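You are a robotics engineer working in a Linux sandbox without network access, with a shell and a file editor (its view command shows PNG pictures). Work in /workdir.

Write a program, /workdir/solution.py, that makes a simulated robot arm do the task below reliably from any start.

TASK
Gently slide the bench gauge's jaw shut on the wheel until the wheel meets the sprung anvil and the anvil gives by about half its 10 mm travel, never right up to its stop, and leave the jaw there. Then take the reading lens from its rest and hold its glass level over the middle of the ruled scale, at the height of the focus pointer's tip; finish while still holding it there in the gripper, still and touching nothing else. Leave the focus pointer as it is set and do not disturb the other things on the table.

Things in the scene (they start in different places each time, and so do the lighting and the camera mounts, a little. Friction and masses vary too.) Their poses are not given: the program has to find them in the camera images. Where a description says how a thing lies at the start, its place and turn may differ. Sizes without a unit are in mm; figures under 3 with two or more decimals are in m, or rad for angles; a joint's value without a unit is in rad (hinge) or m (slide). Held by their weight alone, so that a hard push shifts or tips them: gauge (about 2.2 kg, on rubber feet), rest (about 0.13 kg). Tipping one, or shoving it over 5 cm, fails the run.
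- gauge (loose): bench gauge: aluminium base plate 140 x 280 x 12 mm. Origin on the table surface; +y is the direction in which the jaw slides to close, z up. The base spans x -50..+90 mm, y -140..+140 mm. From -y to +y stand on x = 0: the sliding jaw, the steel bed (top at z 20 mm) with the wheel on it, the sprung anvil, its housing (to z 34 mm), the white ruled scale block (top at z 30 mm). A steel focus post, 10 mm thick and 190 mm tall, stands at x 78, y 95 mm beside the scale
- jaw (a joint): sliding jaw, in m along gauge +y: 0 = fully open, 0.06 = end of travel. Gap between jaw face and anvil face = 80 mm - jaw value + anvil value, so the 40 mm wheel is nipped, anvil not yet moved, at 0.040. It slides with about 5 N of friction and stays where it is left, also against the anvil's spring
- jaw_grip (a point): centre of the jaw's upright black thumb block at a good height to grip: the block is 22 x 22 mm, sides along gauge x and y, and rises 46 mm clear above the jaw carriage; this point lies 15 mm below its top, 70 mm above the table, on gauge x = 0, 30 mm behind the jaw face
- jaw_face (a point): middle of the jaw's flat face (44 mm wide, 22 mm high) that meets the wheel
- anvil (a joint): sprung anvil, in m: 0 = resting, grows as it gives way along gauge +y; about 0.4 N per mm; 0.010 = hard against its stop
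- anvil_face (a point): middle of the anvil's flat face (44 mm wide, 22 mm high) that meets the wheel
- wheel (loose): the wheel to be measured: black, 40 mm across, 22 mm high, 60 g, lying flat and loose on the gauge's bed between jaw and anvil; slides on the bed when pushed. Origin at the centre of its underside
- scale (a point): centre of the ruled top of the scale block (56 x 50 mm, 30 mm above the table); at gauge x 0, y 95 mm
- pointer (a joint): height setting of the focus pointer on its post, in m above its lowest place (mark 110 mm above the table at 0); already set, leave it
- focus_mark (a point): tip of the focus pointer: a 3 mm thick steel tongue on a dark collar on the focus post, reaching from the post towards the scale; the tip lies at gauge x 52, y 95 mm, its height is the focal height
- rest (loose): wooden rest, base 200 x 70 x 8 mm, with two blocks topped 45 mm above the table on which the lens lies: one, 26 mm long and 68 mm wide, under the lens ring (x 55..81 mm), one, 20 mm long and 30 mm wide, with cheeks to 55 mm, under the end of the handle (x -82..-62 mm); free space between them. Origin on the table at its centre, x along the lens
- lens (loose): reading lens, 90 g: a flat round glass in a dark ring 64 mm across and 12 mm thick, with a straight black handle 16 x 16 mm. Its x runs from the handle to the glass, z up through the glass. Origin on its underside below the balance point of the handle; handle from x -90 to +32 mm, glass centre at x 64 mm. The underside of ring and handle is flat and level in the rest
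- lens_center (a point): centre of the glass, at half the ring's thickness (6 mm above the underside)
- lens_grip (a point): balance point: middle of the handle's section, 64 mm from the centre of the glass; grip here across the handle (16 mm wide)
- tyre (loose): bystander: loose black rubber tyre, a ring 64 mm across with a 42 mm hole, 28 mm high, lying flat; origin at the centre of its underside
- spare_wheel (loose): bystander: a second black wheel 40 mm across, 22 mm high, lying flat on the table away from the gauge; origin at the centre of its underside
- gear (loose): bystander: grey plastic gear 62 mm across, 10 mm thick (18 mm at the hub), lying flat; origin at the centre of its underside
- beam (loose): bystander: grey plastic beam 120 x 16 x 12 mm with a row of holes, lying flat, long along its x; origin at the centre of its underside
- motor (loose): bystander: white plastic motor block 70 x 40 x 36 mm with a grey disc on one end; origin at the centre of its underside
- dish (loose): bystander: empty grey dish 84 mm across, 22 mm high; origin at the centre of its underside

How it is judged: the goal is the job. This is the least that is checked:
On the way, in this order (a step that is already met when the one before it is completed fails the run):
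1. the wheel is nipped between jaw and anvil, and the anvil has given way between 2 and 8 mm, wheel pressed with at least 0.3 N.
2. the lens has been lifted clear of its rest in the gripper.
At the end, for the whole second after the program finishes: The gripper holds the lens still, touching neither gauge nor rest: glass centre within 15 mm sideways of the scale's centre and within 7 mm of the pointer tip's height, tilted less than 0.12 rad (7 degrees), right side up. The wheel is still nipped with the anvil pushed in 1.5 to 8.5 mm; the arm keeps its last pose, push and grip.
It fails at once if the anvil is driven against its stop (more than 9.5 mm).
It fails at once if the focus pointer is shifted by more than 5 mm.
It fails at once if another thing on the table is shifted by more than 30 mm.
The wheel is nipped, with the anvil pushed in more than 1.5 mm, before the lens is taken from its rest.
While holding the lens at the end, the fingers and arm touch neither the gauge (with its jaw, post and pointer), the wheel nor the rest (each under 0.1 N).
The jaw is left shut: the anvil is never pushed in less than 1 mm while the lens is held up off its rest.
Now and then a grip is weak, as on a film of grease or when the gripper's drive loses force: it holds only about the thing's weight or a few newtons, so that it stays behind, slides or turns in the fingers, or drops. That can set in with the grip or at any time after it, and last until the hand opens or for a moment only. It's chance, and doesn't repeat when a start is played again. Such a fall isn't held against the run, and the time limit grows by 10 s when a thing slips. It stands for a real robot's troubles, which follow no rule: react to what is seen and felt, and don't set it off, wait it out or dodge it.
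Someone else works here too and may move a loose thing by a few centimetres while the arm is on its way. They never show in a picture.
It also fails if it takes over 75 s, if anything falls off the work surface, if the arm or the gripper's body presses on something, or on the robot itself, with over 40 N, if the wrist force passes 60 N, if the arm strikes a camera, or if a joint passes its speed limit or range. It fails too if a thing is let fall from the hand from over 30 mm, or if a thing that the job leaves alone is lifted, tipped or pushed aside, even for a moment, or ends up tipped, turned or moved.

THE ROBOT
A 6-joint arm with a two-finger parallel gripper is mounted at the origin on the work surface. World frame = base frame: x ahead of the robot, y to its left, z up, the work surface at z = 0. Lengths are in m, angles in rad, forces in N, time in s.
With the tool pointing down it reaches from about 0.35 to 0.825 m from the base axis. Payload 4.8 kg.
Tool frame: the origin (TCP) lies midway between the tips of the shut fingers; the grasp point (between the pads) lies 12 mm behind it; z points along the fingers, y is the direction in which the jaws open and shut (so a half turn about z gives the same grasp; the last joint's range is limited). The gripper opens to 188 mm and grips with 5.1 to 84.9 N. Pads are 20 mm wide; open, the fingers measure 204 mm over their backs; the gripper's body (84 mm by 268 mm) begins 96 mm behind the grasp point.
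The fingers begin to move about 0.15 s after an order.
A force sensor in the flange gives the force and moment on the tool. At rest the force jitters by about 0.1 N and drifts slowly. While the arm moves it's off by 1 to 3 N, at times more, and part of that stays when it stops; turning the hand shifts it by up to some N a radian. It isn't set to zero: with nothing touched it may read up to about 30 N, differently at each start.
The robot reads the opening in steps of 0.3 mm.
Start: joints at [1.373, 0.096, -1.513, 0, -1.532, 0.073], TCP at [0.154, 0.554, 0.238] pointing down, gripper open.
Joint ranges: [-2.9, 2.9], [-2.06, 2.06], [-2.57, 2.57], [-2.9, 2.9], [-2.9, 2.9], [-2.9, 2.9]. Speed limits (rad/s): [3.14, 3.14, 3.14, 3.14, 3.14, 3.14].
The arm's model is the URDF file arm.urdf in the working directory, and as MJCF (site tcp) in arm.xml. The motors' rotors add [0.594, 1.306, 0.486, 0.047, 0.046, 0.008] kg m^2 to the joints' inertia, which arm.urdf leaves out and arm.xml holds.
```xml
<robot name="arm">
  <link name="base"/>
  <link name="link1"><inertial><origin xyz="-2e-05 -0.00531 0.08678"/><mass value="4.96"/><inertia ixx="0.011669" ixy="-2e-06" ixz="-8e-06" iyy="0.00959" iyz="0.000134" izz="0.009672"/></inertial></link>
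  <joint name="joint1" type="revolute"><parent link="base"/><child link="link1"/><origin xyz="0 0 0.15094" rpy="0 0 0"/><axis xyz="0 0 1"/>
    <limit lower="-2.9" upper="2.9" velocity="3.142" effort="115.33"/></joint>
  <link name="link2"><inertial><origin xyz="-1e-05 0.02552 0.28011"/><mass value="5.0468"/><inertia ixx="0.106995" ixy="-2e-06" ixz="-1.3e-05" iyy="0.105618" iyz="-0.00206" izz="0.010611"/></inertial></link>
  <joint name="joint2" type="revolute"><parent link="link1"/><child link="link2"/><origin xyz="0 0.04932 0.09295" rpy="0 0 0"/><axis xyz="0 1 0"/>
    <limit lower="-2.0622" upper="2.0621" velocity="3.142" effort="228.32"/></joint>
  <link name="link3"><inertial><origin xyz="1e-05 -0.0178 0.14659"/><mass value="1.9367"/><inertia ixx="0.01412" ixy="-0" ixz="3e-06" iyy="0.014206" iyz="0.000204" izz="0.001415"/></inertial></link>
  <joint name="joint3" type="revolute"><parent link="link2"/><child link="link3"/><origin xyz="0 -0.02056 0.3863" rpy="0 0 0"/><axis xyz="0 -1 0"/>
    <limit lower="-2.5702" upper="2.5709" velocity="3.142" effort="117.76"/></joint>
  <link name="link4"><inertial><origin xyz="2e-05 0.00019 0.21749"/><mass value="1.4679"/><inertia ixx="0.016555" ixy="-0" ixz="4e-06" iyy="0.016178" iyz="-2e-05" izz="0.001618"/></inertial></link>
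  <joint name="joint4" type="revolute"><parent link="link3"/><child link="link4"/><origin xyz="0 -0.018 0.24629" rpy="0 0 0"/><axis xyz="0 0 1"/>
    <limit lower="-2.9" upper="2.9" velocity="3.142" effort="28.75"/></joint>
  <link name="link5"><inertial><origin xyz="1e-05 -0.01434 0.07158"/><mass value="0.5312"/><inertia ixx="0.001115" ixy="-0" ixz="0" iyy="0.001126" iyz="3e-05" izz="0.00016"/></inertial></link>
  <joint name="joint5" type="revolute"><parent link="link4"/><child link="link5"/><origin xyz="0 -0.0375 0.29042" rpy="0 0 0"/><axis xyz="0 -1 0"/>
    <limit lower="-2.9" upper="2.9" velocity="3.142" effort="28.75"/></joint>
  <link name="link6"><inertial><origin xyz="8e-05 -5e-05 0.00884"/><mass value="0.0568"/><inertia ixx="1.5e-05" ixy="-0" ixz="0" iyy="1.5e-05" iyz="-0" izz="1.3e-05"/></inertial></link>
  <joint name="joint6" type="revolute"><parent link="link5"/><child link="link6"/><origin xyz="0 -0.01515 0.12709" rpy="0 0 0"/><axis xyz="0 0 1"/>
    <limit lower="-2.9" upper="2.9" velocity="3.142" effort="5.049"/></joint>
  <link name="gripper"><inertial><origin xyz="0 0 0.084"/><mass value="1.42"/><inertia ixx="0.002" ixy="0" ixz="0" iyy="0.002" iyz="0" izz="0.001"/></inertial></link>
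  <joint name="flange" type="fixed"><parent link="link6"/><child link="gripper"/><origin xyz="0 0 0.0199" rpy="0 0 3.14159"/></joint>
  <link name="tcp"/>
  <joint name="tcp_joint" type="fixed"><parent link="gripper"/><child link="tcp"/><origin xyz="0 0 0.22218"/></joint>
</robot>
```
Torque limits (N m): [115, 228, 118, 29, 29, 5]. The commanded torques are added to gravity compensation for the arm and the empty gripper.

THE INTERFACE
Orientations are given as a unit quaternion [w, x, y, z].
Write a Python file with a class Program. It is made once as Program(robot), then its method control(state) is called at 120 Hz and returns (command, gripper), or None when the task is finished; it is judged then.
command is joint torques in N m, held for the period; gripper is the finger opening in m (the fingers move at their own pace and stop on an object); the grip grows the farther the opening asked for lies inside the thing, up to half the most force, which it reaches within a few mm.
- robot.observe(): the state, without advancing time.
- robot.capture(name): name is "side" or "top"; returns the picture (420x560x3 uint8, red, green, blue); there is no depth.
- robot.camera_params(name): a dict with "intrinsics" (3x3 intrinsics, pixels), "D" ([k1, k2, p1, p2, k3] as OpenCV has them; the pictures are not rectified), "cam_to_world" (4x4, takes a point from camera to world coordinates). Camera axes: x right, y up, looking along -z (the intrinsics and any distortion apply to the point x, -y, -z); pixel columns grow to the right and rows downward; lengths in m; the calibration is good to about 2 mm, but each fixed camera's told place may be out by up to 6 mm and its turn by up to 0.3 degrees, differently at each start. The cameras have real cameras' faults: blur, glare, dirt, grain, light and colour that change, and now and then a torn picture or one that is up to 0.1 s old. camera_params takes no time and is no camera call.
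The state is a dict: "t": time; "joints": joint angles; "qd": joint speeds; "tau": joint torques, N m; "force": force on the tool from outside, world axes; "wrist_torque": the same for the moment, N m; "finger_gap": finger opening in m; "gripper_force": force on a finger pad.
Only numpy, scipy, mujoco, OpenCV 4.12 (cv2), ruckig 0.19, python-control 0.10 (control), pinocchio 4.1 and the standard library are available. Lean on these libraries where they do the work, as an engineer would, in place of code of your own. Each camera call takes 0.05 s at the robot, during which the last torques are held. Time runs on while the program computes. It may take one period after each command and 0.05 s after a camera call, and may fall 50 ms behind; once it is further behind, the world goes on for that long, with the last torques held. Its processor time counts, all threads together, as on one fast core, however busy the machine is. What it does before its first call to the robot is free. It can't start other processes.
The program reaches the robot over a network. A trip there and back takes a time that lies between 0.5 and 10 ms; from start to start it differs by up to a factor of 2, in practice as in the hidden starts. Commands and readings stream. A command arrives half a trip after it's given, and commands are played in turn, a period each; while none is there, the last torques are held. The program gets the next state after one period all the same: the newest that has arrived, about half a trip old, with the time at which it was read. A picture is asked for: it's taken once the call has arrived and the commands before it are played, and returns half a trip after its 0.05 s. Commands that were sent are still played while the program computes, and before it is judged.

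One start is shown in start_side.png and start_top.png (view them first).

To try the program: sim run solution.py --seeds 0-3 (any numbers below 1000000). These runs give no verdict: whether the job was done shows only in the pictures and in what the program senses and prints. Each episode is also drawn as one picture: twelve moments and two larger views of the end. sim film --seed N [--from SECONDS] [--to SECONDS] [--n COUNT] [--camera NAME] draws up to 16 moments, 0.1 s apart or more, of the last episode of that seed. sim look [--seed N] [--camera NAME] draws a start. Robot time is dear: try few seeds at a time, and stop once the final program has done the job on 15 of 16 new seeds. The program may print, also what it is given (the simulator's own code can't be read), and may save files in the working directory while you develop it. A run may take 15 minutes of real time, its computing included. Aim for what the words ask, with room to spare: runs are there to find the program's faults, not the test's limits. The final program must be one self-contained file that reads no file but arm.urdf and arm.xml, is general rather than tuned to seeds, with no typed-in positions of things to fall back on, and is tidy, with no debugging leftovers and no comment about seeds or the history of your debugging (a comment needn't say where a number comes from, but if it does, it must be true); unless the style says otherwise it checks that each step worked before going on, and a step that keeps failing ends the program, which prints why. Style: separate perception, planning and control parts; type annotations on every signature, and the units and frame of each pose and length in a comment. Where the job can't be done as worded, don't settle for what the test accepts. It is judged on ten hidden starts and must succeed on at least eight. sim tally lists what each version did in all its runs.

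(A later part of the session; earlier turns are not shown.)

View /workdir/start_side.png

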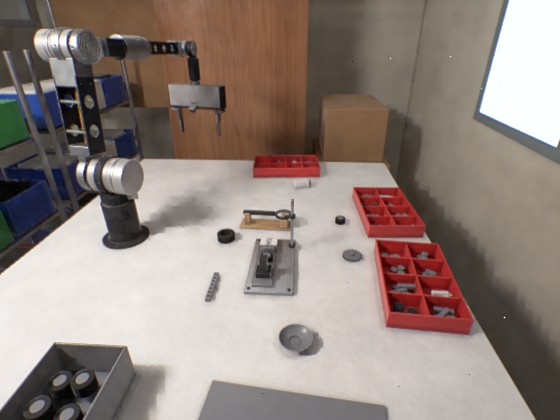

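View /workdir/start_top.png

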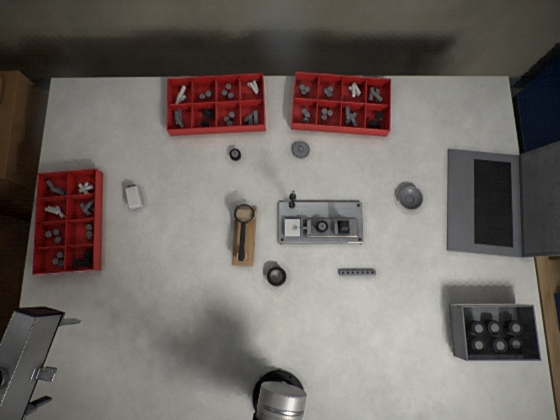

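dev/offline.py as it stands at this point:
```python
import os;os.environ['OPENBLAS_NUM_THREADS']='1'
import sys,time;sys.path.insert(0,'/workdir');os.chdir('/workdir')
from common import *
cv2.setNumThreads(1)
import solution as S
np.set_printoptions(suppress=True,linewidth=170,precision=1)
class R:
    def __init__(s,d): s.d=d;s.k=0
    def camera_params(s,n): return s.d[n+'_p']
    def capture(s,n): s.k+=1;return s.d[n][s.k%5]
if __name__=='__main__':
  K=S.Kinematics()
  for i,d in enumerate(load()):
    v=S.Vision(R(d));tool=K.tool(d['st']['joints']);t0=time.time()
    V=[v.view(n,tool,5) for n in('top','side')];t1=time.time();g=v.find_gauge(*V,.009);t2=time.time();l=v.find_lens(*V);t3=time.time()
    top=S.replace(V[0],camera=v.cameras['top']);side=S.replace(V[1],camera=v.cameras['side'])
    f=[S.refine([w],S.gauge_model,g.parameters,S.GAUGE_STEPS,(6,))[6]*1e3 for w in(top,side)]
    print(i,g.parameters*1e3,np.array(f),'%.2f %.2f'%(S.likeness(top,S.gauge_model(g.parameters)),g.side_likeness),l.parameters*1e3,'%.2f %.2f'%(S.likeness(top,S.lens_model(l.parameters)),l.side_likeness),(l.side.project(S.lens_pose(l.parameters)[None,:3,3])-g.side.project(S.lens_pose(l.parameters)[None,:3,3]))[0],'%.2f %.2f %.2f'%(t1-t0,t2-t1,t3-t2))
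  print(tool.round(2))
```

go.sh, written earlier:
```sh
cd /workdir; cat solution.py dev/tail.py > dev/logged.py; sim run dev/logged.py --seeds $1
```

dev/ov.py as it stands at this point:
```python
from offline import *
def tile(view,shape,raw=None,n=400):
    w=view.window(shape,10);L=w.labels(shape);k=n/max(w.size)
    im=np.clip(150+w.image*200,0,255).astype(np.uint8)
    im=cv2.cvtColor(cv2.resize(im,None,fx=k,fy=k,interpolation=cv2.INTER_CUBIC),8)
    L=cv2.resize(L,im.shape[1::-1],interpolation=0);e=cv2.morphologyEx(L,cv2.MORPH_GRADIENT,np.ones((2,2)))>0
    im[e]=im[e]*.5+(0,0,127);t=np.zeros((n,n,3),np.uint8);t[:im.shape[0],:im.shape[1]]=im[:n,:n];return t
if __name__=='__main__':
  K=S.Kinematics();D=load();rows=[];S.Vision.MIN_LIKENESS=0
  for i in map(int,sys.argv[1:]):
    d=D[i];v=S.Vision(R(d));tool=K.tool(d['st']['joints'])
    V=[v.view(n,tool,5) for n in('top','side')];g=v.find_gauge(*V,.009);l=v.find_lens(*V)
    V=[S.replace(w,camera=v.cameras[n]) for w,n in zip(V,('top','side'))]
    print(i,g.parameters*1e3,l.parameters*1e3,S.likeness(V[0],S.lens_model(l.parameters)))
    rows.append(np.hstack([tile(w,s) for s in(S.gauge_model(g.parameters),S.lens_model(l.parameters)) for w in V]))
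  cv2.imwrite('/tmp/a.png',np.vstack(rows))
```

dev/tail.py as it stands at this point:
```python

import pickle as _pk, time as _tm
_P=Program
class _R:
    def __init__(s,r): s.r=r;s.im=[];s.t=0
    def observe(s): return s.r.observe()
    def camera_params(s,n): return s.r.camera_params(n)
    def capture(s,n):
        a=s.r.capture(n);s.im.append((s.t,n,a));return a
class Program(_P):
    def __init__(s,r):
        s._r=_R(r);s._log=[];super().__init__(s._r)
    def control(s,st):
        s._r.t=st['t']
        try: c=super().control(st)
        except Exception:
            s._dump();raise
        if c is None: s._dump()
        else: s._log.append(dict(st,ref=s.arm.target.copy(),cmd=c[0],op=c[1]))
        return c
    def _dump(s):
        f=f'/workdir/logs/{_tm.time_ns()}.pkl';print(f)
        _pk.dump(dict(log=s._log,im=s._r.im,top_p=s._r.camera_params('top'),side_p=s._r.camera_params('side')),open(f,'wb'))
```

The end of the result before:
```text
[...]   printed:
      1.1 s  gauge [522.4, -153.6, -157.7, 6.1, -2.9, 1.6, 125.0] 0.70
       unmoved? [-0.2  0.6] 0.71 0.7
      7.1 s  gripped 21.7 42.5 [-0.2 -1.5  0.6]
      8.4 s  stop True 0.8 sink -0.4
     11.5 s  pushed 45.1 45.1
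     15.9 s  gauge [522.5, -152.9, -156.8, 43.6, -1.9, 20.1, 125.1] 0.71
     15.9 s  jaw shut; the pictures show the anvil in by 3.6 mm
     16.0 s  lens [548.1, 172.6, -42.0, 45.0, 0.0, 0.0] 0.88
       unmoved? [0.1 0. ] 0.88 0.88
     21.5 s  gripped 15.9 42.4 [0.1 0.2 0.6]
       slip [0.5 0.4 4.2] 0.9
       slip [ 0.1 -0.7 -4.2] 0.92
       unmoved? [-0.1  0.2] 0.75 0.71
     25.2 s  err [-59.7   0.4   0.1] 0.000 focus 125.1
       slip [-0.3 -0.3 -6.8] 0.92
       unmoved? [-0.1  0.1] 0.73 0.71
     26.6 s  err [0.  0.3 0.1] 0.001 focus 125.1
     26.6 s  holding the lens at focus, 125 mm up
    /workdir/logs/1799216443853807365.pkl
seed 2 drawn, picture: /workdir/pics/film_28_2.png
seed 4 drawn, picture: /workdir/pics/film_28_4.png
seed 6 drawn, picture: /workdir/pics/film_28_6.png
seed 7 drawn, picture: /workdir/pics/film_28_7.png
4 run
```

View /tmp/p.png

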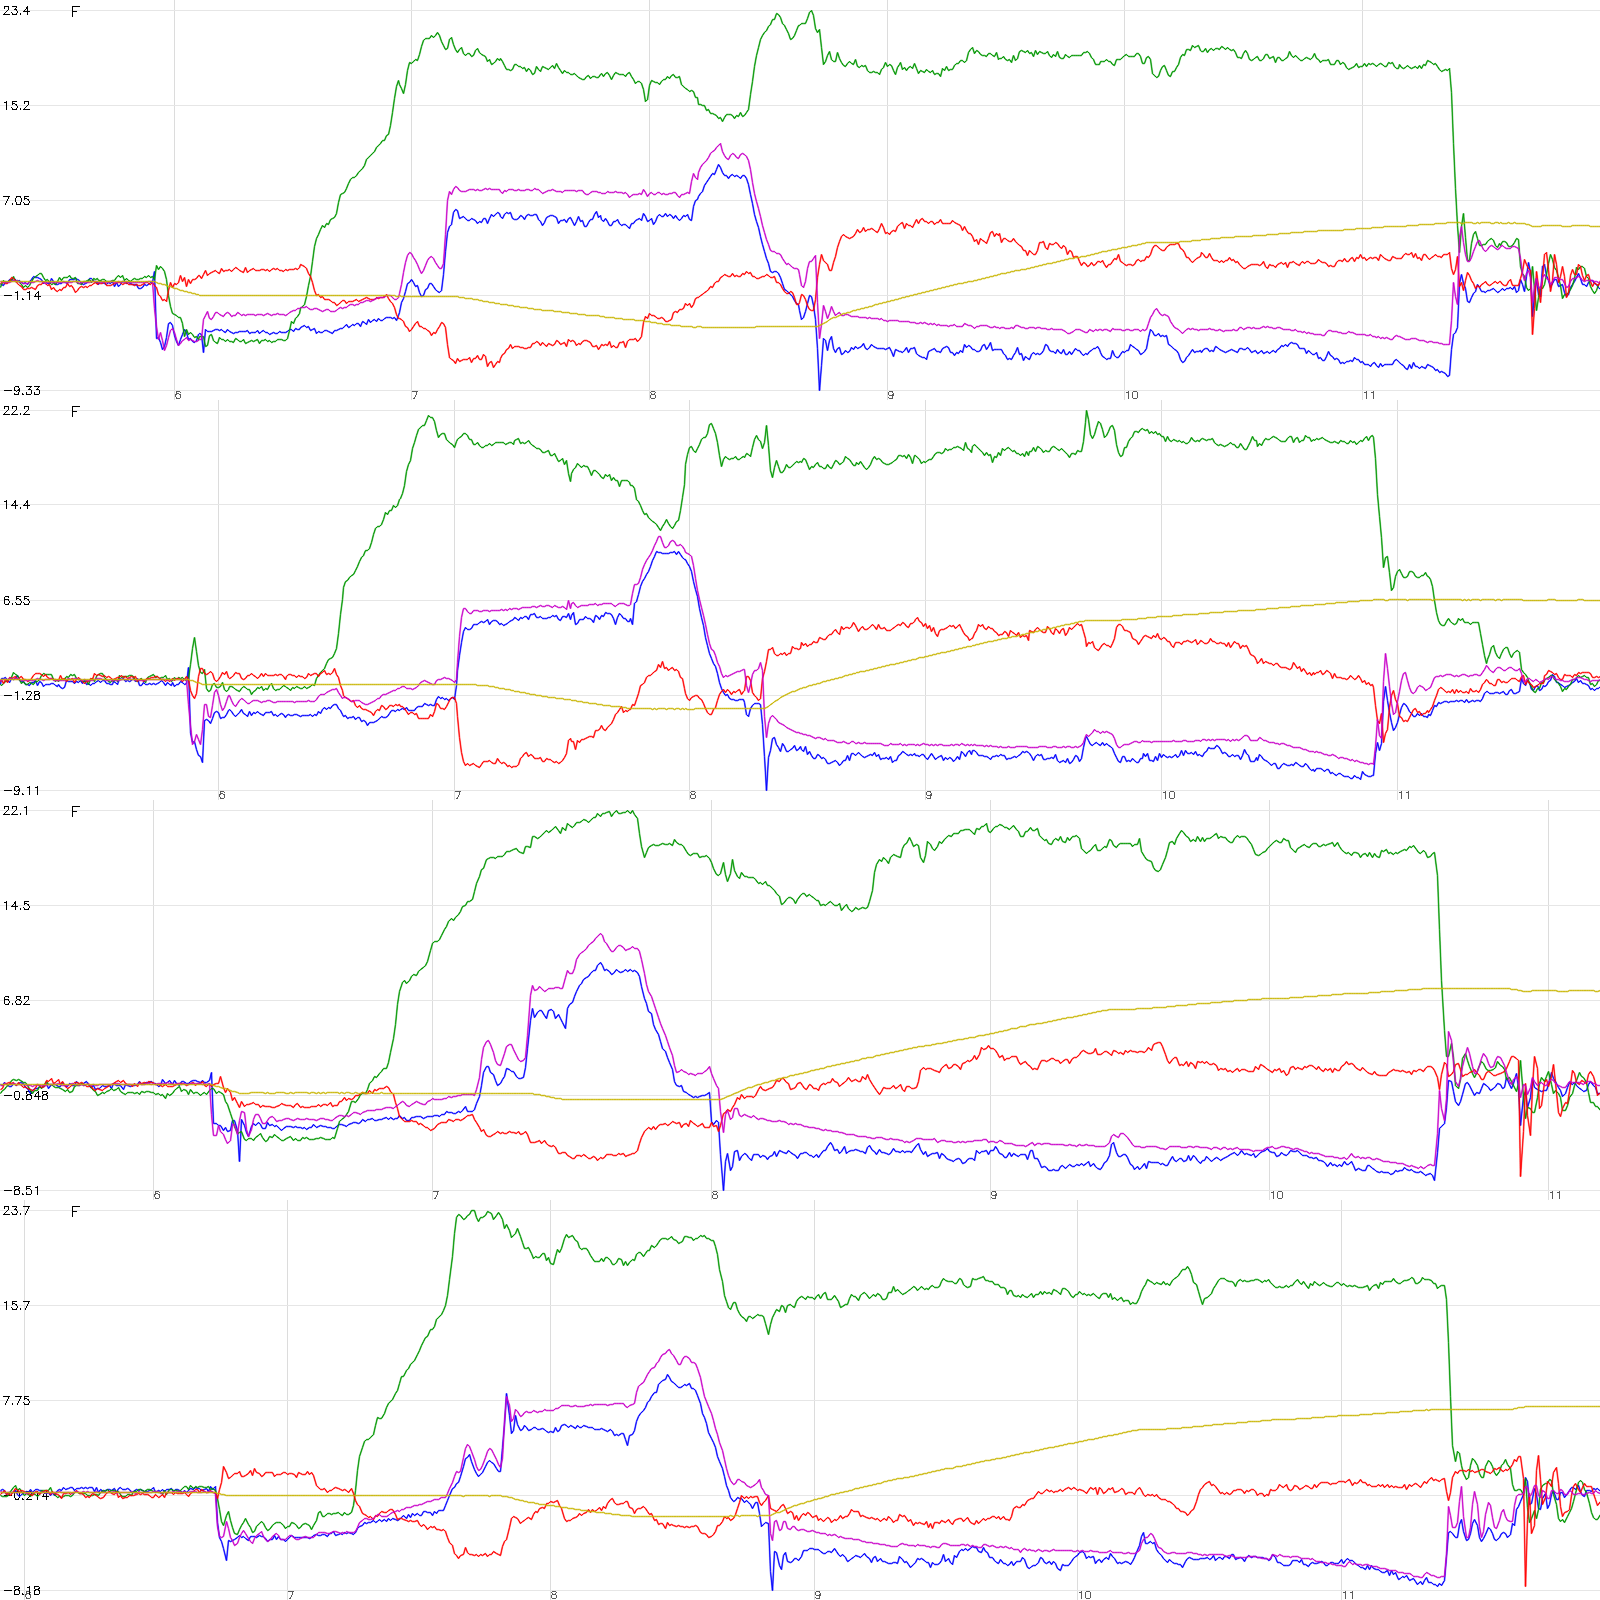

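```bash
cd /workdir/dev; cat > im.py <<'E'
from offline import *
d=pickle.load(open(sys.argv[1],'rb'));L=d['log'];K=S.Kinematics();G={}
for t,n,a in d['im']:
    if n=='side': G.setdefault(t,[]).append(a)
T=[];t0=float(sys.argv[2]) if len(sys.argv)>2 else 0
for t,a in G.items():
    if t<t0: continue
    l=min(L,key=lambda l:abs(l['t']-t));p=K.tool(l['joints'])[:3,3]
    if len(a)>3: p=np.array([.5,0,.05])
    c=proj(d['side_p'],p+[.02,0,-.02]);s=4 if len(a)==3 else 2.2
    im=cv2.warpAffine(np.median(a,0).astype(np.uint8),np.array([[s,0,225-s*c[0]],[0,s,200-s*c[1]]]),(450,400),flags=cv2.INTER_CUBIC)[...,::-1].copy()
    cv2.putText(im,'%.1f'%t,(5,20),0,.7,(0,255,0),2);T.append(im)
T=T[:16];T+=[T[0]*0]*(-len(T)%4)
cv2.imwrite('/tmp/a.png',np.vstack([np.hstack(T[i:i+4]) for i in range(0,len(T),4)]))
E
python im.py /workdir/logs/1799216444363747821.pkl
```

View /tmp/a.png

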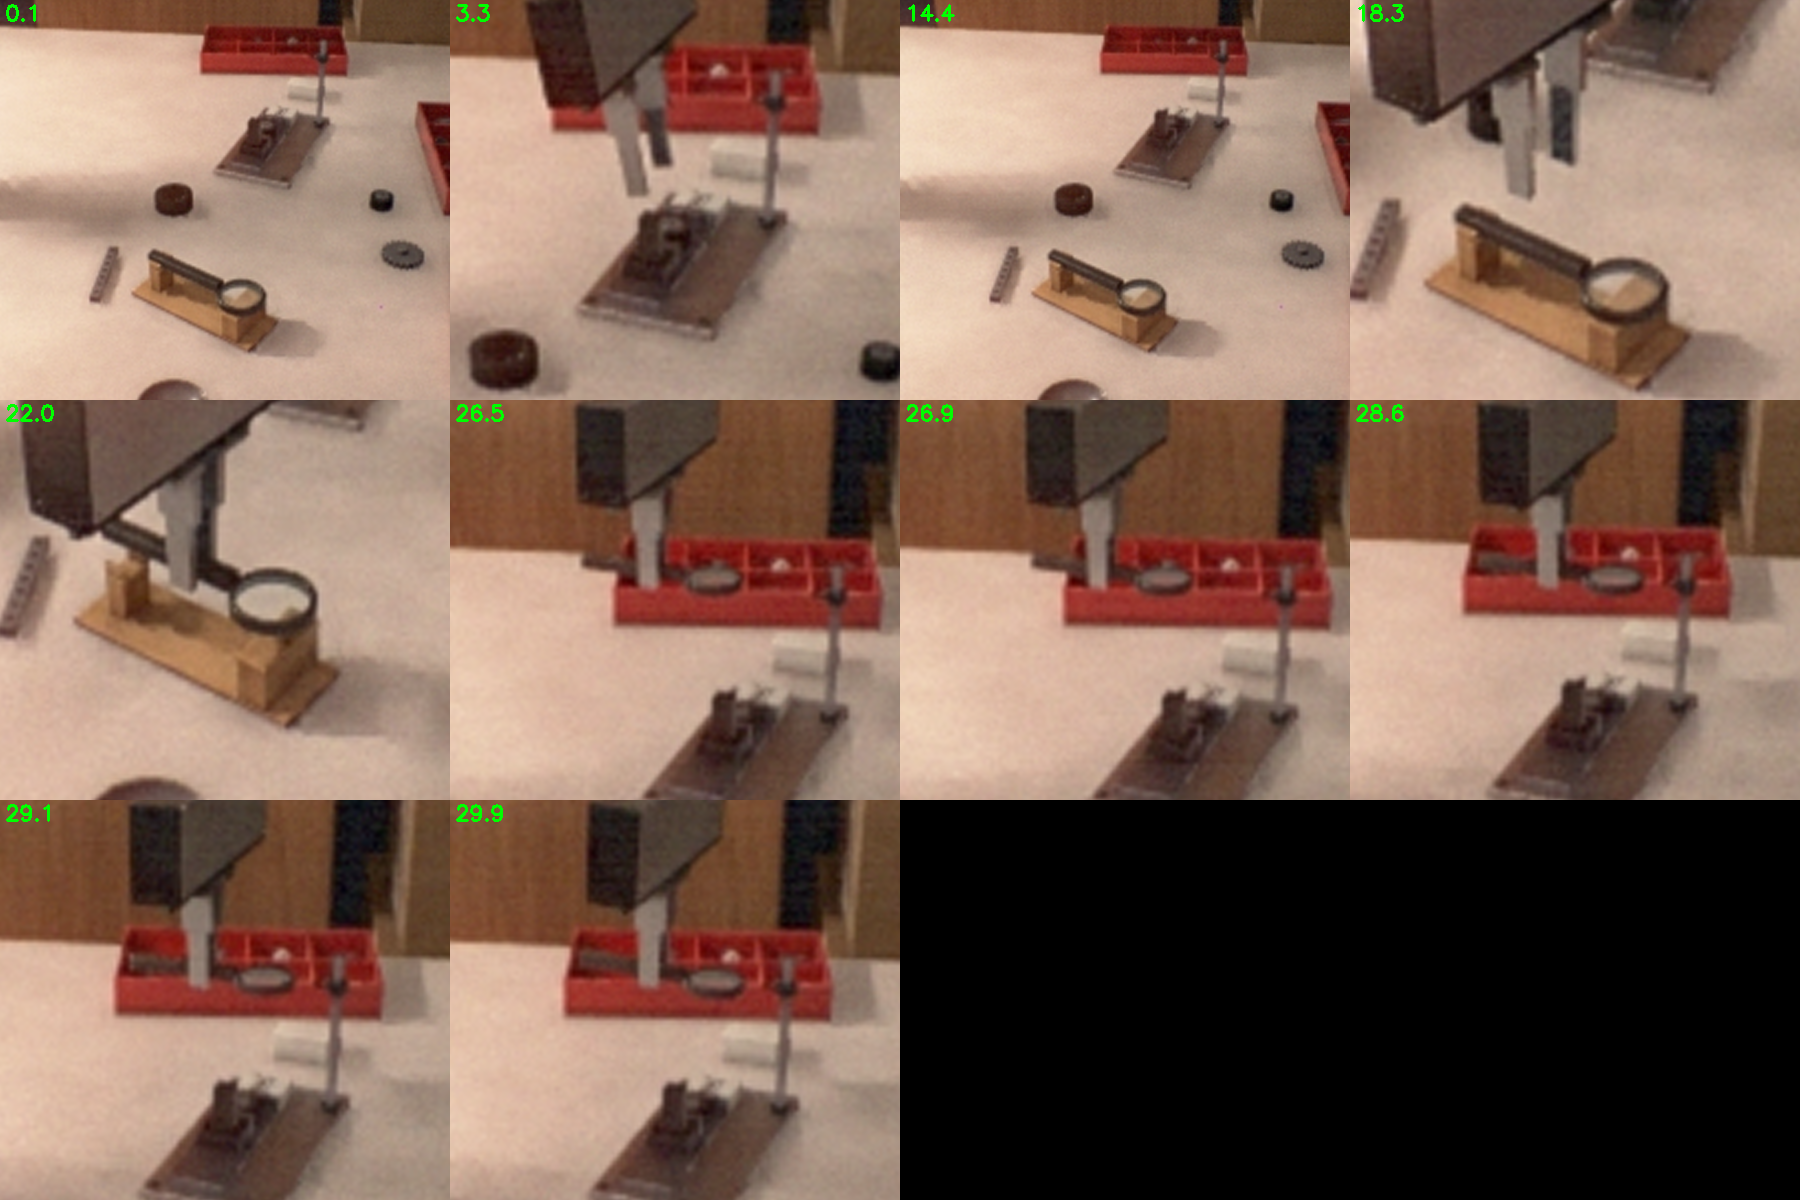

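```bash
cd /workdir; cat >> dev/tail.py <<'E'
_cases=[];_slip=Vision.slip
def _s(self,camera,expected,*a):
    r=_slip(self,camera,expected,*a);_cases.append((camera.pose,expected,len(self.robot.im),self.pictures['side'][1],r));return r
Vision.slip=_s
E
sed -i 's/dict(log=s._log,/dict(cases=_cases,log=s._log,/' dev/tail.py; bash dev/go.sh 4,8-14 | grep -v 'drawn'
```

```text
seed 4: ran (32.26 s, 0.86 s of it while the program computed)
  peaks (forces smoothed over 0.04 s; joint_speed as a share of its limit): {'wrist_N': 18.63, 'joint_speed': 0.45}
  printed:
      0.9 s  gauge [564.8, 251.1, -254.0, 9.4, -0.8, 3.3, 154.8] 0.57
       unmoved? [-0.1  1. ] 0.6 0.57
      6.3 s  gripped 21.7 42.5 [-0.5 -1.7  0.6]
      7.9 s  stop True 2.4 sink -0.3
     11.4 s  pushed 45.1 45.1
     15.1 s  gauge [565.6, 253.2, -253.7, 44.3, -0.3, 19.7, 154.5] 0.57
     15.1 s  jaw shut; the pictures show the anvil in by 4.3 mm
     15.3 s  lens [516.5, -227.9, -494.3, 45.0, 0.0, 0.0] 0.88
       unmoved? [ 0.2 -0.3] 0.87 0.88
     21.3 s  gripped 15.9 42.4 [ 0.4 -0.   0.6]
       slip [ 0.5  1.1 33.6] 0.9
     22.2 s  the lens lies 1.1 mm higher and 0.03 rad more nose-down in the hand than expected
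       slip [0.  0.1 0.3] 0.9
       slip [  2.7   1.6 -32.3] 0.56
     27.4 s  the lens lies 1.6 mm higher and -0.03 rad more nose-down in the hand than expected
       slip [-0.4  0.1  0. ] 0.58
       unmoved? [-0.3  1.6] 0.6 0.57
     28.1 s  err [-57.8  -0.3   3.1] 0.032 focus 154.9
       slip [  0.1  -2.7 -50.9] 0.56
     29.5 s  the lens lies -2.7 mm higher and -0.05 rad more nose-down in the hand than expected
       slip [ 0.4 -0.9 -4.9] 0.56
       unmoved? [-0.4  1.9] 0.6 0.57
     30.1 s  err [-1.1 -0.5  0.5] 0.049 focus 154.9
       slip [  0.7  -0.6 -15.4] 0.49
       unmoved? [-0.1  1.5] 0.61 0.57
     30.9 s  err [-1.2  1.  -0. ] -0.001 focus 154.9
     30.9 s  holding the lens at focus, 155 mm up
    /workdir/logs/1799216547010146024.pkl
seed 8: ran (29.82 s, 0.9 s of it while the program computed)
  peaks (forces smoothed over 0.04 s; joint_speed as a share of its limit): {'wrist_N': 21.56, 'joint_speed': 0.46}
  printed:
      0.9 s  gauge [548.3, 216.6, 173.3, 8.7, -2.6, 0.6, 125.0] 0.64
       unmoved? [ 0.3 -1.3] 0.64 0.64
      6.3 s  gripped 21.7 42.4 [-0.   0.2  0.5]
      7.8 s  stop True 4.9 sink -0.3
     10.8 s  pushed 45.0 45.0
     14.7 s  gauge [547.6, 221.1, 174.0, 45.3, -2.7, 20.6, 125.8] 0.64
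     14.7 s  jaw shut; the pictures show the anvil in by 5.3 mm
     14.9 s  lens [493.1, -173.3, -154.0, 45.0, 0.0, 0.0] 0.89
       unmoved? [0.  0.1] 0.89 0.89
     20.8 s  gripped 15.9 42.4 [ 0.1 -0.1  0.6]
       slip [ 0.9  1.  13.8] 0.92
       slip [0.3 2.3 3.8] 0.88
       unmoved? [-0.1 -0.2] 0.63 0.64
     25.7 s  err [-60.2  -0.5   0.3] -0.001 focus 125.4
       slip [ 0.4  2.6 -4.3] 0.87
     27.1 s  the lens lies 2.6 mm higher and -0.00 rad more nose-down in the hand than expected
       slip [ 0.  -0.3  2.5] 0.88
       unmoved? [-0.1  0.1] 0.64 0.64
     27.6 s  err [-1.   2.9  3. ] 0.004 focus 125.4
       slip [-0.3 -0.2  4.5] 0.89
       unmoved? [-0.1  0.1] 0.63 0.64
     28.4 s  err [-1.2  2.9  0.5] 0.001 focus 125.4
     28.4 s  holding the lens at focus, 125 mm up
    /workdir/logs/1799216545198482371.pkl
seed 9: ran (29.62 s, 0.94 s of it while the program computed)
  peaks (forces smoothed over 0.04 s; joint_speed as a share of its limit): {'wrist_N': 22.21, 'joint_speed': 0.45}
  printed:
      1.1 s  gauge [528.8, -251.9, 163.5, 5.8, -5.5, -2.3, 136.0] 0.69
       unmoved? [ 0.4 -1.1] 0.66 0.69
      7.2 s  gripped 21.7 42.5 [ 0.7 -4.3  0.9]
      8.5 s  stop True -1.7 sink -0.4
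     11.6 s  pushed 45.1 45.0
     16.1 s  gauge [529.2, -253.9, 162.4, 43.9, -5.6, 20.3, 136.0] 0.68
     16.1 s  jaw shut; the pictures show the anvil in by 3.9 mm
     16.2 s  lens [649.2, 81.7, -204.1, 45.0, 0.0, 0.0] 0.91
       unmoved? [ 0.  -0.1] 0.92 0.91
     21.8 s  gripped 15.9 42.4 [0.1 0.3 0.6]
       slip [0.5 0.2 3.6] 0.93
       slip [-0.  -0.1 -9.2] 0.86
       unmoved? [ 0.1 -0.6] 0.7 0.68
     26.8 s  err [-59.1   0.8   0.2] -0.000 focus 136.1
       slip [-0.2 -0.3 -6.3] 0.94
       unmoved? [ 0.  -0.8] 0.69 0.68
     28.2 s  err [-0.  -0.   0.1] 0.001 focus 136.1
     28.2 s  holding the lens at focus, 136 mm up
    /workdir/logs/1799216542638677836.pkl
seed 10: ran (29.98 s, 1.01 s of it while the program computed)
  peaks (forces smoothed over 0.04 s; joint_speed as a share of its limit): {'wrist_N': 21.26, 'joint_speed': 0.47}
  printed:
      0.9 s  gauge [504.1, 118.9, -211.2, 16.1, -2.5, 5.3, 152.0] 0.65
       unmoved? [-0.5  0.7] 0.66 0.65
      6.5 s  gripped 21.9 42.5 [-1.3 -4.9  0.6]
      8.8 s  stop True -2.6 sink -0.4
     12.0 s  pushed 45.0 44.9
     16.1 s  gauge [503.6, 116.2, -206.8, 44.0, -2.6, 19.2, 151.1] 0.65
     16.1 s  jaw shut; the pictures show the anvil in by 4.0 mm
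     16.3 s  lens [588.9, -224.4, 123.2, 45.0, 0.0, 0.0] 0.91
       unmoved? [ 0. -0.] 0.91 0.91
     22.2 s  gripped 15.9 42.4 [0.2 0.1 0.6]
       slip [0.1 0.3 2.7] 0.92
       slip [1.7 0.4 0.1] 0.9
       unmoved? [-0.2  0.2] 0.65 0.65
     27.2 s  err [-60.2  -1.   -0.9] -0.001 focus 151.7
       slip [0.9 0.6 0.7] 0.89
       unmoved? [-0.4  0.1] 0.65 0.65
     28.6 s  err [-1.9  2.   0.1] -0.000 focus 151.7
     28.6 s  holding the lens at focus, 152 mm up
    /workdir/logs/1799216544822926999.pkl
seed 11: ran (29.33 s, 0.64 s of it while the program computed)
  peaks (forces smoothed over 0.04 s; joint_speed as a share of its limit): {'wrist_N': 22.08, 'joint_speed': 0.47}
  printed:
      0.8 s  gauge [437.7, 82.7, -273.7, 10.9, -0.3, 7.3, 131.4] 0.69
       unmoved? [-0.1  0.6] 0.7 0.69
      6.4 s  gripped 21.9 42.4 [-1.  -3.1  0.5]
      8.1 s  stop True 1.0 sink -0.4
     11.3 s  pushed 45.0 45.0
     15.2 s  gauge [438.3, 82.9, -267.9, 45.3, -0.8, 20.7, 131.3] 0.66
     15.2 s  jaw shut; the pictures show the anvil in by 5.3 mm
     15.3 s  lens [568.1, -218.4, -532.6, 45.0, 0.0, 0.0] 0.90
       unmoved? [ 0. -0.] 0.89 0.9
     21.3 s  gripped 15.9 42.4 [0.2 0.  0.6]
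       slip [ 1.1  2.1 29.3] 0.91
       slip [-1.2  2.9  3.3] 0.95
     26.0 s  the lens lies 2.9 mm higher and 0.00 rad more nose-down in the hand than expected
       slip [ 0.1  0.2 -1.9] 0.91
       unmoved? [-0.1  0.5] 0.62 0.66
     26.5 s  err [-61.   -0.5   2.7] -0.003 focus 131.5
       slip [ 0.7  0.1 -1.1] 0.92
       unmoved? [ 0.  -0.2] 0.63 0.66
     28.0 s  err [-0.6  1.2  0. ] 0.001 focus 131.5
     28.0 s  holding the lens at focus, 131 mm up
    /workdir/logs/1799216586722002456.pkl
seed 12: ran (28.49 s, 0.7 s of it while the program computed)
  peaks (forces smoothed over 0.04 s; joint_speed as a share of its limit): {'wrist_N': 19.29, 'joint_speed': 0.47}
  printed:
      0.9 s  gauge [457.2, -109.3, -193.6, 14.4, 0.4, -1.3, 111.2] 0.64
       unmoved? [-0.  -0.4] 0.63 0.64
      6.8 s  gripped 21.9 42.5 [-1.7 -6.5  1.2]
      8.8 s  stop True -3.1 sink -0.4
     12.0 s  pushed 45.1 45.0
     16.3 s  gauge [456.5, -112.7, -192.3, 44.4, 1.2, 20.0, 110.9] 0.63
     16.3 s  jaw shut; the pictures show the anvil in by 4.4 mm
     16.5 s  lens [539.5, 261.5, -191.2, 45.0, 0.0, 0.0] 0.83
       unmoved? [-0.3  0.1] 0.83 0.83
     21.8 s  gripped 15.9 42.4 [0.2 0.3 0.6]
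       slip [-0.4 -0.3 -3.2] 0.83
       slip [-2.1 -0.4 -4.5] 0.9
       unmoved? [-0.2  0. ] 0.72 0.63
     25.8 s  err [-59.1  -1.5   0.2] 0.001 focus 110.9
       slip [-1.8 -0.3 -3.4] 0.91
       unmoved? [-0.2 -0.4] 0.68 0.63
     27.1 s  err [ 0.4 -1.6  0.1] 0.001 focus 110.9
     27.1 s  holding the lens at focus, 111 mm up
    /workdir/logs/1799216587309871755.pkl
seed 13: ran (29.14 s, 1.07 s of it while the program computed)
  peaks (forces smoothed over 0.04 s; joint_speed as a share of its limit): {'wrist_N': 22.1, 'joint_speed': 0.47}
  printed:
      1.1 s  gauge [489.2, -163.0, -139.7, 16.2, 4.3, -2.3, 125.6] 0.73
       unmoved? [ 0.4 -0. ] 0.71 0.73
      7.2 s  gripped 21.9 42.4 [-1.5 -5.6  1.2]
      9.3 s  stop True -2.8 sink -0.4
     12.4 s  pushed 45.0 45.1
     16.8 s  gauge [488.8, -166.0, -139.3, 43.3, 3.4, 20.1, 125.3] 0.72
     16.8 s  jaw shut; the pictures show the anvil in by 3.3 mm
     17.0 s  lens [510.7, 228.0, -428.2, 45.0, 0.0, 0.0] 0.87
       unmoved? [-0.  -0.4] 0.89 0.87
     22.4 s  gripped 15.9 42.4 [0.1 0.3 0.5]
       slip [ 0.5  0.9 13.5] 0.92
       slip [-0.2  1.6  7.9] 0.96
       unmoved? [ 0.2 -0. ] 0.74 0.72
     26.4 s  err [-60.2   0.8   0.3] -0.001 focus 125.2
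       slip [-0.2  1.4  8.6] 0.96
       unmoved? [0.2 0.1] 0.75 0.72
     27.8 s  err [0.3 0.5 0.1] 0.001 focus 125.2
     27.8 s  holding the lens at focus, 125 mm up
    /workdir/logs/1799216586508378774.pkl
seed 14: ran (29.55 s, 0.97 s of it while the program computed)
  peaks (forces smoothed over 0.04 s; joint_speed as a share of its limit): {'wrist_N': 21.15, 'joint_speed': 0.45}
  printed:
      0.9 s  gauge [512.2, -292.5, 219.1, 6.1, -5.4, 8.7, 147.4] 0.73
       unmoved? [ 0.1 -0.8] 0.71 0.73
      7.1 s  gripped 21.7 42.4 [ 0.9 -3.1  0.8]
      8.6 s  stop True -2.6 sink -0.5
     11.7 s  pushed 45.0 45.0
     16.4 s  gauge [513.0, -295.4, 218.4, 44.1, -5.4, 21.1, 147.3] 0.75
     16.4 s  jaw shut; the pictures show the anvil in by 4.1 mm
     16.6 s  lens [544.2, 180.9, 261.0, 45.0, 0.0, 0.0] 0.91
       unmoved? [-0.1 -0. ] 0.91 0.91
     22.0 s  gripped 15.9 42.4 [0.1 0.3 0.6]
       slip [-0.2  1.1  7.1] 0.92
       slip [ 1.9 -0.8 -1.9] 0.8
       unmoved? [-0.1 -0.1] 0.74 0.75
     26.7 s  err [-60.5   0.8   0.1] -0.001 focus 147.0
       slip [ 1.7 -0.5 -2.8] 0.89
       unmoved? [-0.1 -0.1] 0.73 0.75
     28.1 s  err [ 0.1  1.2 -0. ] -0.001 focus 147.0
     28.1 s  holding the lens at focus, 147 mm up
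    /workdir/logs/1799216588312727394.pkl
8 run
```

```bash
cd /workdir/dev; cat > kink.py <<'E'
from offline import *
K=S.Kinematics();out=[]
for f in sorted(glob.glob('logs/*.pkl'))[int(sys.argv[1]):]:
    L=pickle.load(open(f,'rb'))['log'];g=lambda k:np.array([l[k] for l in L])
    gf=g('gripper_force');i=np.argmax(gf>30);j=i+np.argmax(gf[i:]<1);L=L[i:j]
    T=np.array([K.tool(q) for q in g('joints')]);ax=-T[0,:3,1];y=np.array([S.transform(t,S.GRASP_POINT) for t in T])@ax*1e3;y-=y.min()
    if y.max()<44: out.append(0);continue
    e=np.argmax(y>44.8);b=np.argmax(y>37.2);y=y[b:e];M=(g('wrist_torque')@T[0,:3,0]/.21)[b:e]
    r=[(np.linalg.lstsq(np.c_[y*0+1,np.maximum(0,y-k)],M),k) for k in np.arange(38,44,.1)];(c,*_),k=min(r,key=lambda r:r[0][1][0]);out.append(k)
print(np.round(out,1))
E
python kink.py 6
cat > bg.py <<'E'
from offline import *
K=S.Kinematics();np.set_printoptions(precision=1)
rows=[];vis=[]
for f in sorted(glob.glob('logs/*.pkl')):
    d=pickle.load(open(f,'rb'))
    if not d.get('cases'): continue
    sides=[a for t,n,a in d['im'] if n=='side'];ref=np.median(sides[8:13],0).astype(np.float32)
    held0=None
    for k,(pose,exp,n,visible,r) in enumerate(d['cases']):
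        t=d['im'][n-1][0];tool=K.tool(min(d['log'],key=lambda l:abs(l['t']-t))['joints'])
        if held0 is None: held0=np.linalg.inv(tool)@exp
        if exp[2,3]<.08: continue
        exp=tool@held0
        cur=np.median([a for _,_,a in d['im'][n-3:n]],0).astype(np.float32)
        v=S.Vision(R(d));cam=S.replace(v.cameras['side'],pose=pose)
        def model(s): return S.placed(S.LENS_SHAPE,exp@S.slip_pose(s))
        res=[]
        lg=lambda a:np.log(a+30);w=np.float32([.6,.3,.1])
        A,B=lg(cur),lg(ref);px=cam.outline(model(np.zeros(3))).mean(0).astype(int);sl=np.s_[max(0,px[1]-40):px[1]+40,px[0]-50:px[0]+50]
        B=B+np.median((A-B)[sl].reshape(-1,3),0)
        c=np.percentile(cv2.blur(A,(2,2))[sl].reshape(-1,3),3,axis=0).astype(np.float32)
        ims=[S.detail(lg(cur@w)),S.detail((A-B)@w)]
        for eps in(.05,.2):
            ims.append(S.detail(-np.clip(((B-A)*(B-c)).sum(2)/(((B-c)**2).sum(2)+eps),-.2,1.1).astype(np.float32)))
        for im in ims:
            V=S.View(cam,im,visible);s=S.refine([V],model,np.zeros(3),np.array([.002,.002,.03]),range(3));res+=[*s*1e3,S.likeness(V,model(s))*100]
        print(f[-9:-4],np.array(res));rows.append(res)
        if len(vis)<5: vis.append(np.hstack([cv2.resize(np.clip(128+im[sl]*250,0,255).astype(np.uint8),(450,360)) for im in ims]))
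print(np.mean(rows,0),np.std(rows,0),sep='\n');cv2.imwrite('/tmp/a.png',np.vstack(vis))
E
python bg.py
```

View /tmp/a.png

```text
[41.  40.6 40.3 41.2 40.  40.5 40.6 40.6 40.5 41.4 40.3 39.9]
77836 [-0.1 -0.1 -8.8 85.8  0.2 -0.7  0.7 83.1  0.4 -0.3 -5.1 65.6  0.3 -0.4 -4.9 72.6]
77836 [-0.2 -0.3 -5.9 94.4 -0.2 -0.3 -5.9 95.  -0.2 -0.3 -5.  94.9 -0.2 -0.3 -5.2 95. ]
26999 [ 1.6  0.4  0.8 90.3  1.4  0.2  2.3 87.2  1.6  0.2  1.9 86.6  1.6  0.2  1.4 86.5]
26999 [ 1.1  0.6  1.2 89.3  1.3  0.3  1.8 94.   1.4  0.3  2.2 94.8  1.4  0.3  2.3 94.8]
82371 [ 0.1  2.2  2.1 88.6  0.1  2.4 -1.6 84.   0.2  2.3 -1.  86.4  0.2  2.3 -1.4 85.9]
82371 [ 0.3  2.6 -3.5 87.9 -0.2  2.1  0.4 84.2  0.1  2.5 -4.1 86.2 -0.   2.3 -2.6 86.4]
82371 [ 0.4  2.3 -0.4 88.6 -0.   2.   2.2 84.7  0.1  2.2 -1.1 86.8  0.2  2.1 -0.9 86.6]
82371 [ 0.4  2.4 -0.9 88.4 -0.1  2.3  1.5 83.5  0.   2.4 -2.1 85.7 -0.1  2.3  0.  85.4]
46024 [ 2.9  2.9 -4.3 54.6  1.4  2.3  6.1 53.7  1.5  1.  17.1 62.2  1.6  1.  17.3 63.5]
46024 [ 2.5  2.7 -7.2 56.4  1.3  2.3  5.5 55.9  1.6  1.  16.3 64.   1.5  0.9 15.1 65.3]
46024 [  3.2   0.3 -51.9  57.1   1.8   8.4  73.2  26.3   3.6   1.7 -14.8  63.3   3.6   1.9 -14.8  63.4]
46024 [  3.1  -1.1 -53.4  56.5   5.   -1.7 -61.2  21.5   3.8   0.2 -18.2  62.1   3.7   0.1 -19.   62.2]
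46024 [  3.3  -0.3 -57.4  50.2   3.4   4.5  -0.2  29.4   3.4   3.    9.2  69.    3.5   3.1   9.4  69.9]
78774 [-0.3  1.5  6.3 96.4 -0.3  1.6  6.6 96.5 -0.1  1.6  8.1 96.3 -0.2  1.6  7.7 96.3]
78774 [-0.2  1.2  7.6 95.5 -0.1  1.4  7.3 96.3  0.   1.4  7.2 96.3 -0.   1.4  7.1 96.3]
02456 [-1.2  2.9  1.  95.1 -1.3  2.9  1.2 94.9 -1.2  2.7 -0.9 95.3 -1.2  2.7 -0.8 95.3]
02456 [-1.   3.  -0.2 91.6 -1.1  3.   0.2 91.6 -1.   3.   1.6 91.6 -1.2  3.1  3.3 91.5]
02456 [-0.5  3.1  3.8 91.1 -0.5  3.   1.9 91.4 -0.6  3.   2.6 91.5 -0.6  3.   2.6 91.5]
71755 [-2.  -0.5 -4.6 89.6 -2.1 -0.5 -4.2 89.6 -1.9 -0.5 -3.9 90.  -2.  -0.5 -3.9 90.1]
71755 [-1.8 -0.2 -2.3 90.9 -1.8 -0.2 -2.7 90.9 -1.7 -0.2 -3.7 91.7 -1.8 -0.2 -3.9 91.7]
27394 [ 1.8 -0.8 -2.4 80.   2.  -0.8 -2.9 82.   1.7 -0.8 -2.5 61.6  1.6 -0.8 -3.  63.7]
27394 [ 1.8 -0.5 -3.5 89.   1.6 -0.4 -3.1 79.6  1.9 -0.5 -0.2 72.1  1.8 -0.6 -0.4 79.4]
[ 0.7  1.1 -8.4 82.2  0.5  1.5  1.3 77.1  0.7  1.2  0.2 81.5  0.6  1.2  0.2 82.4]
[ 1.6  1.4 18.7 15.2  1.6  2.2 20.6 23.1  1.6  1.3  8.1 13.1  1.6  1.3  8.1 12.2]
```

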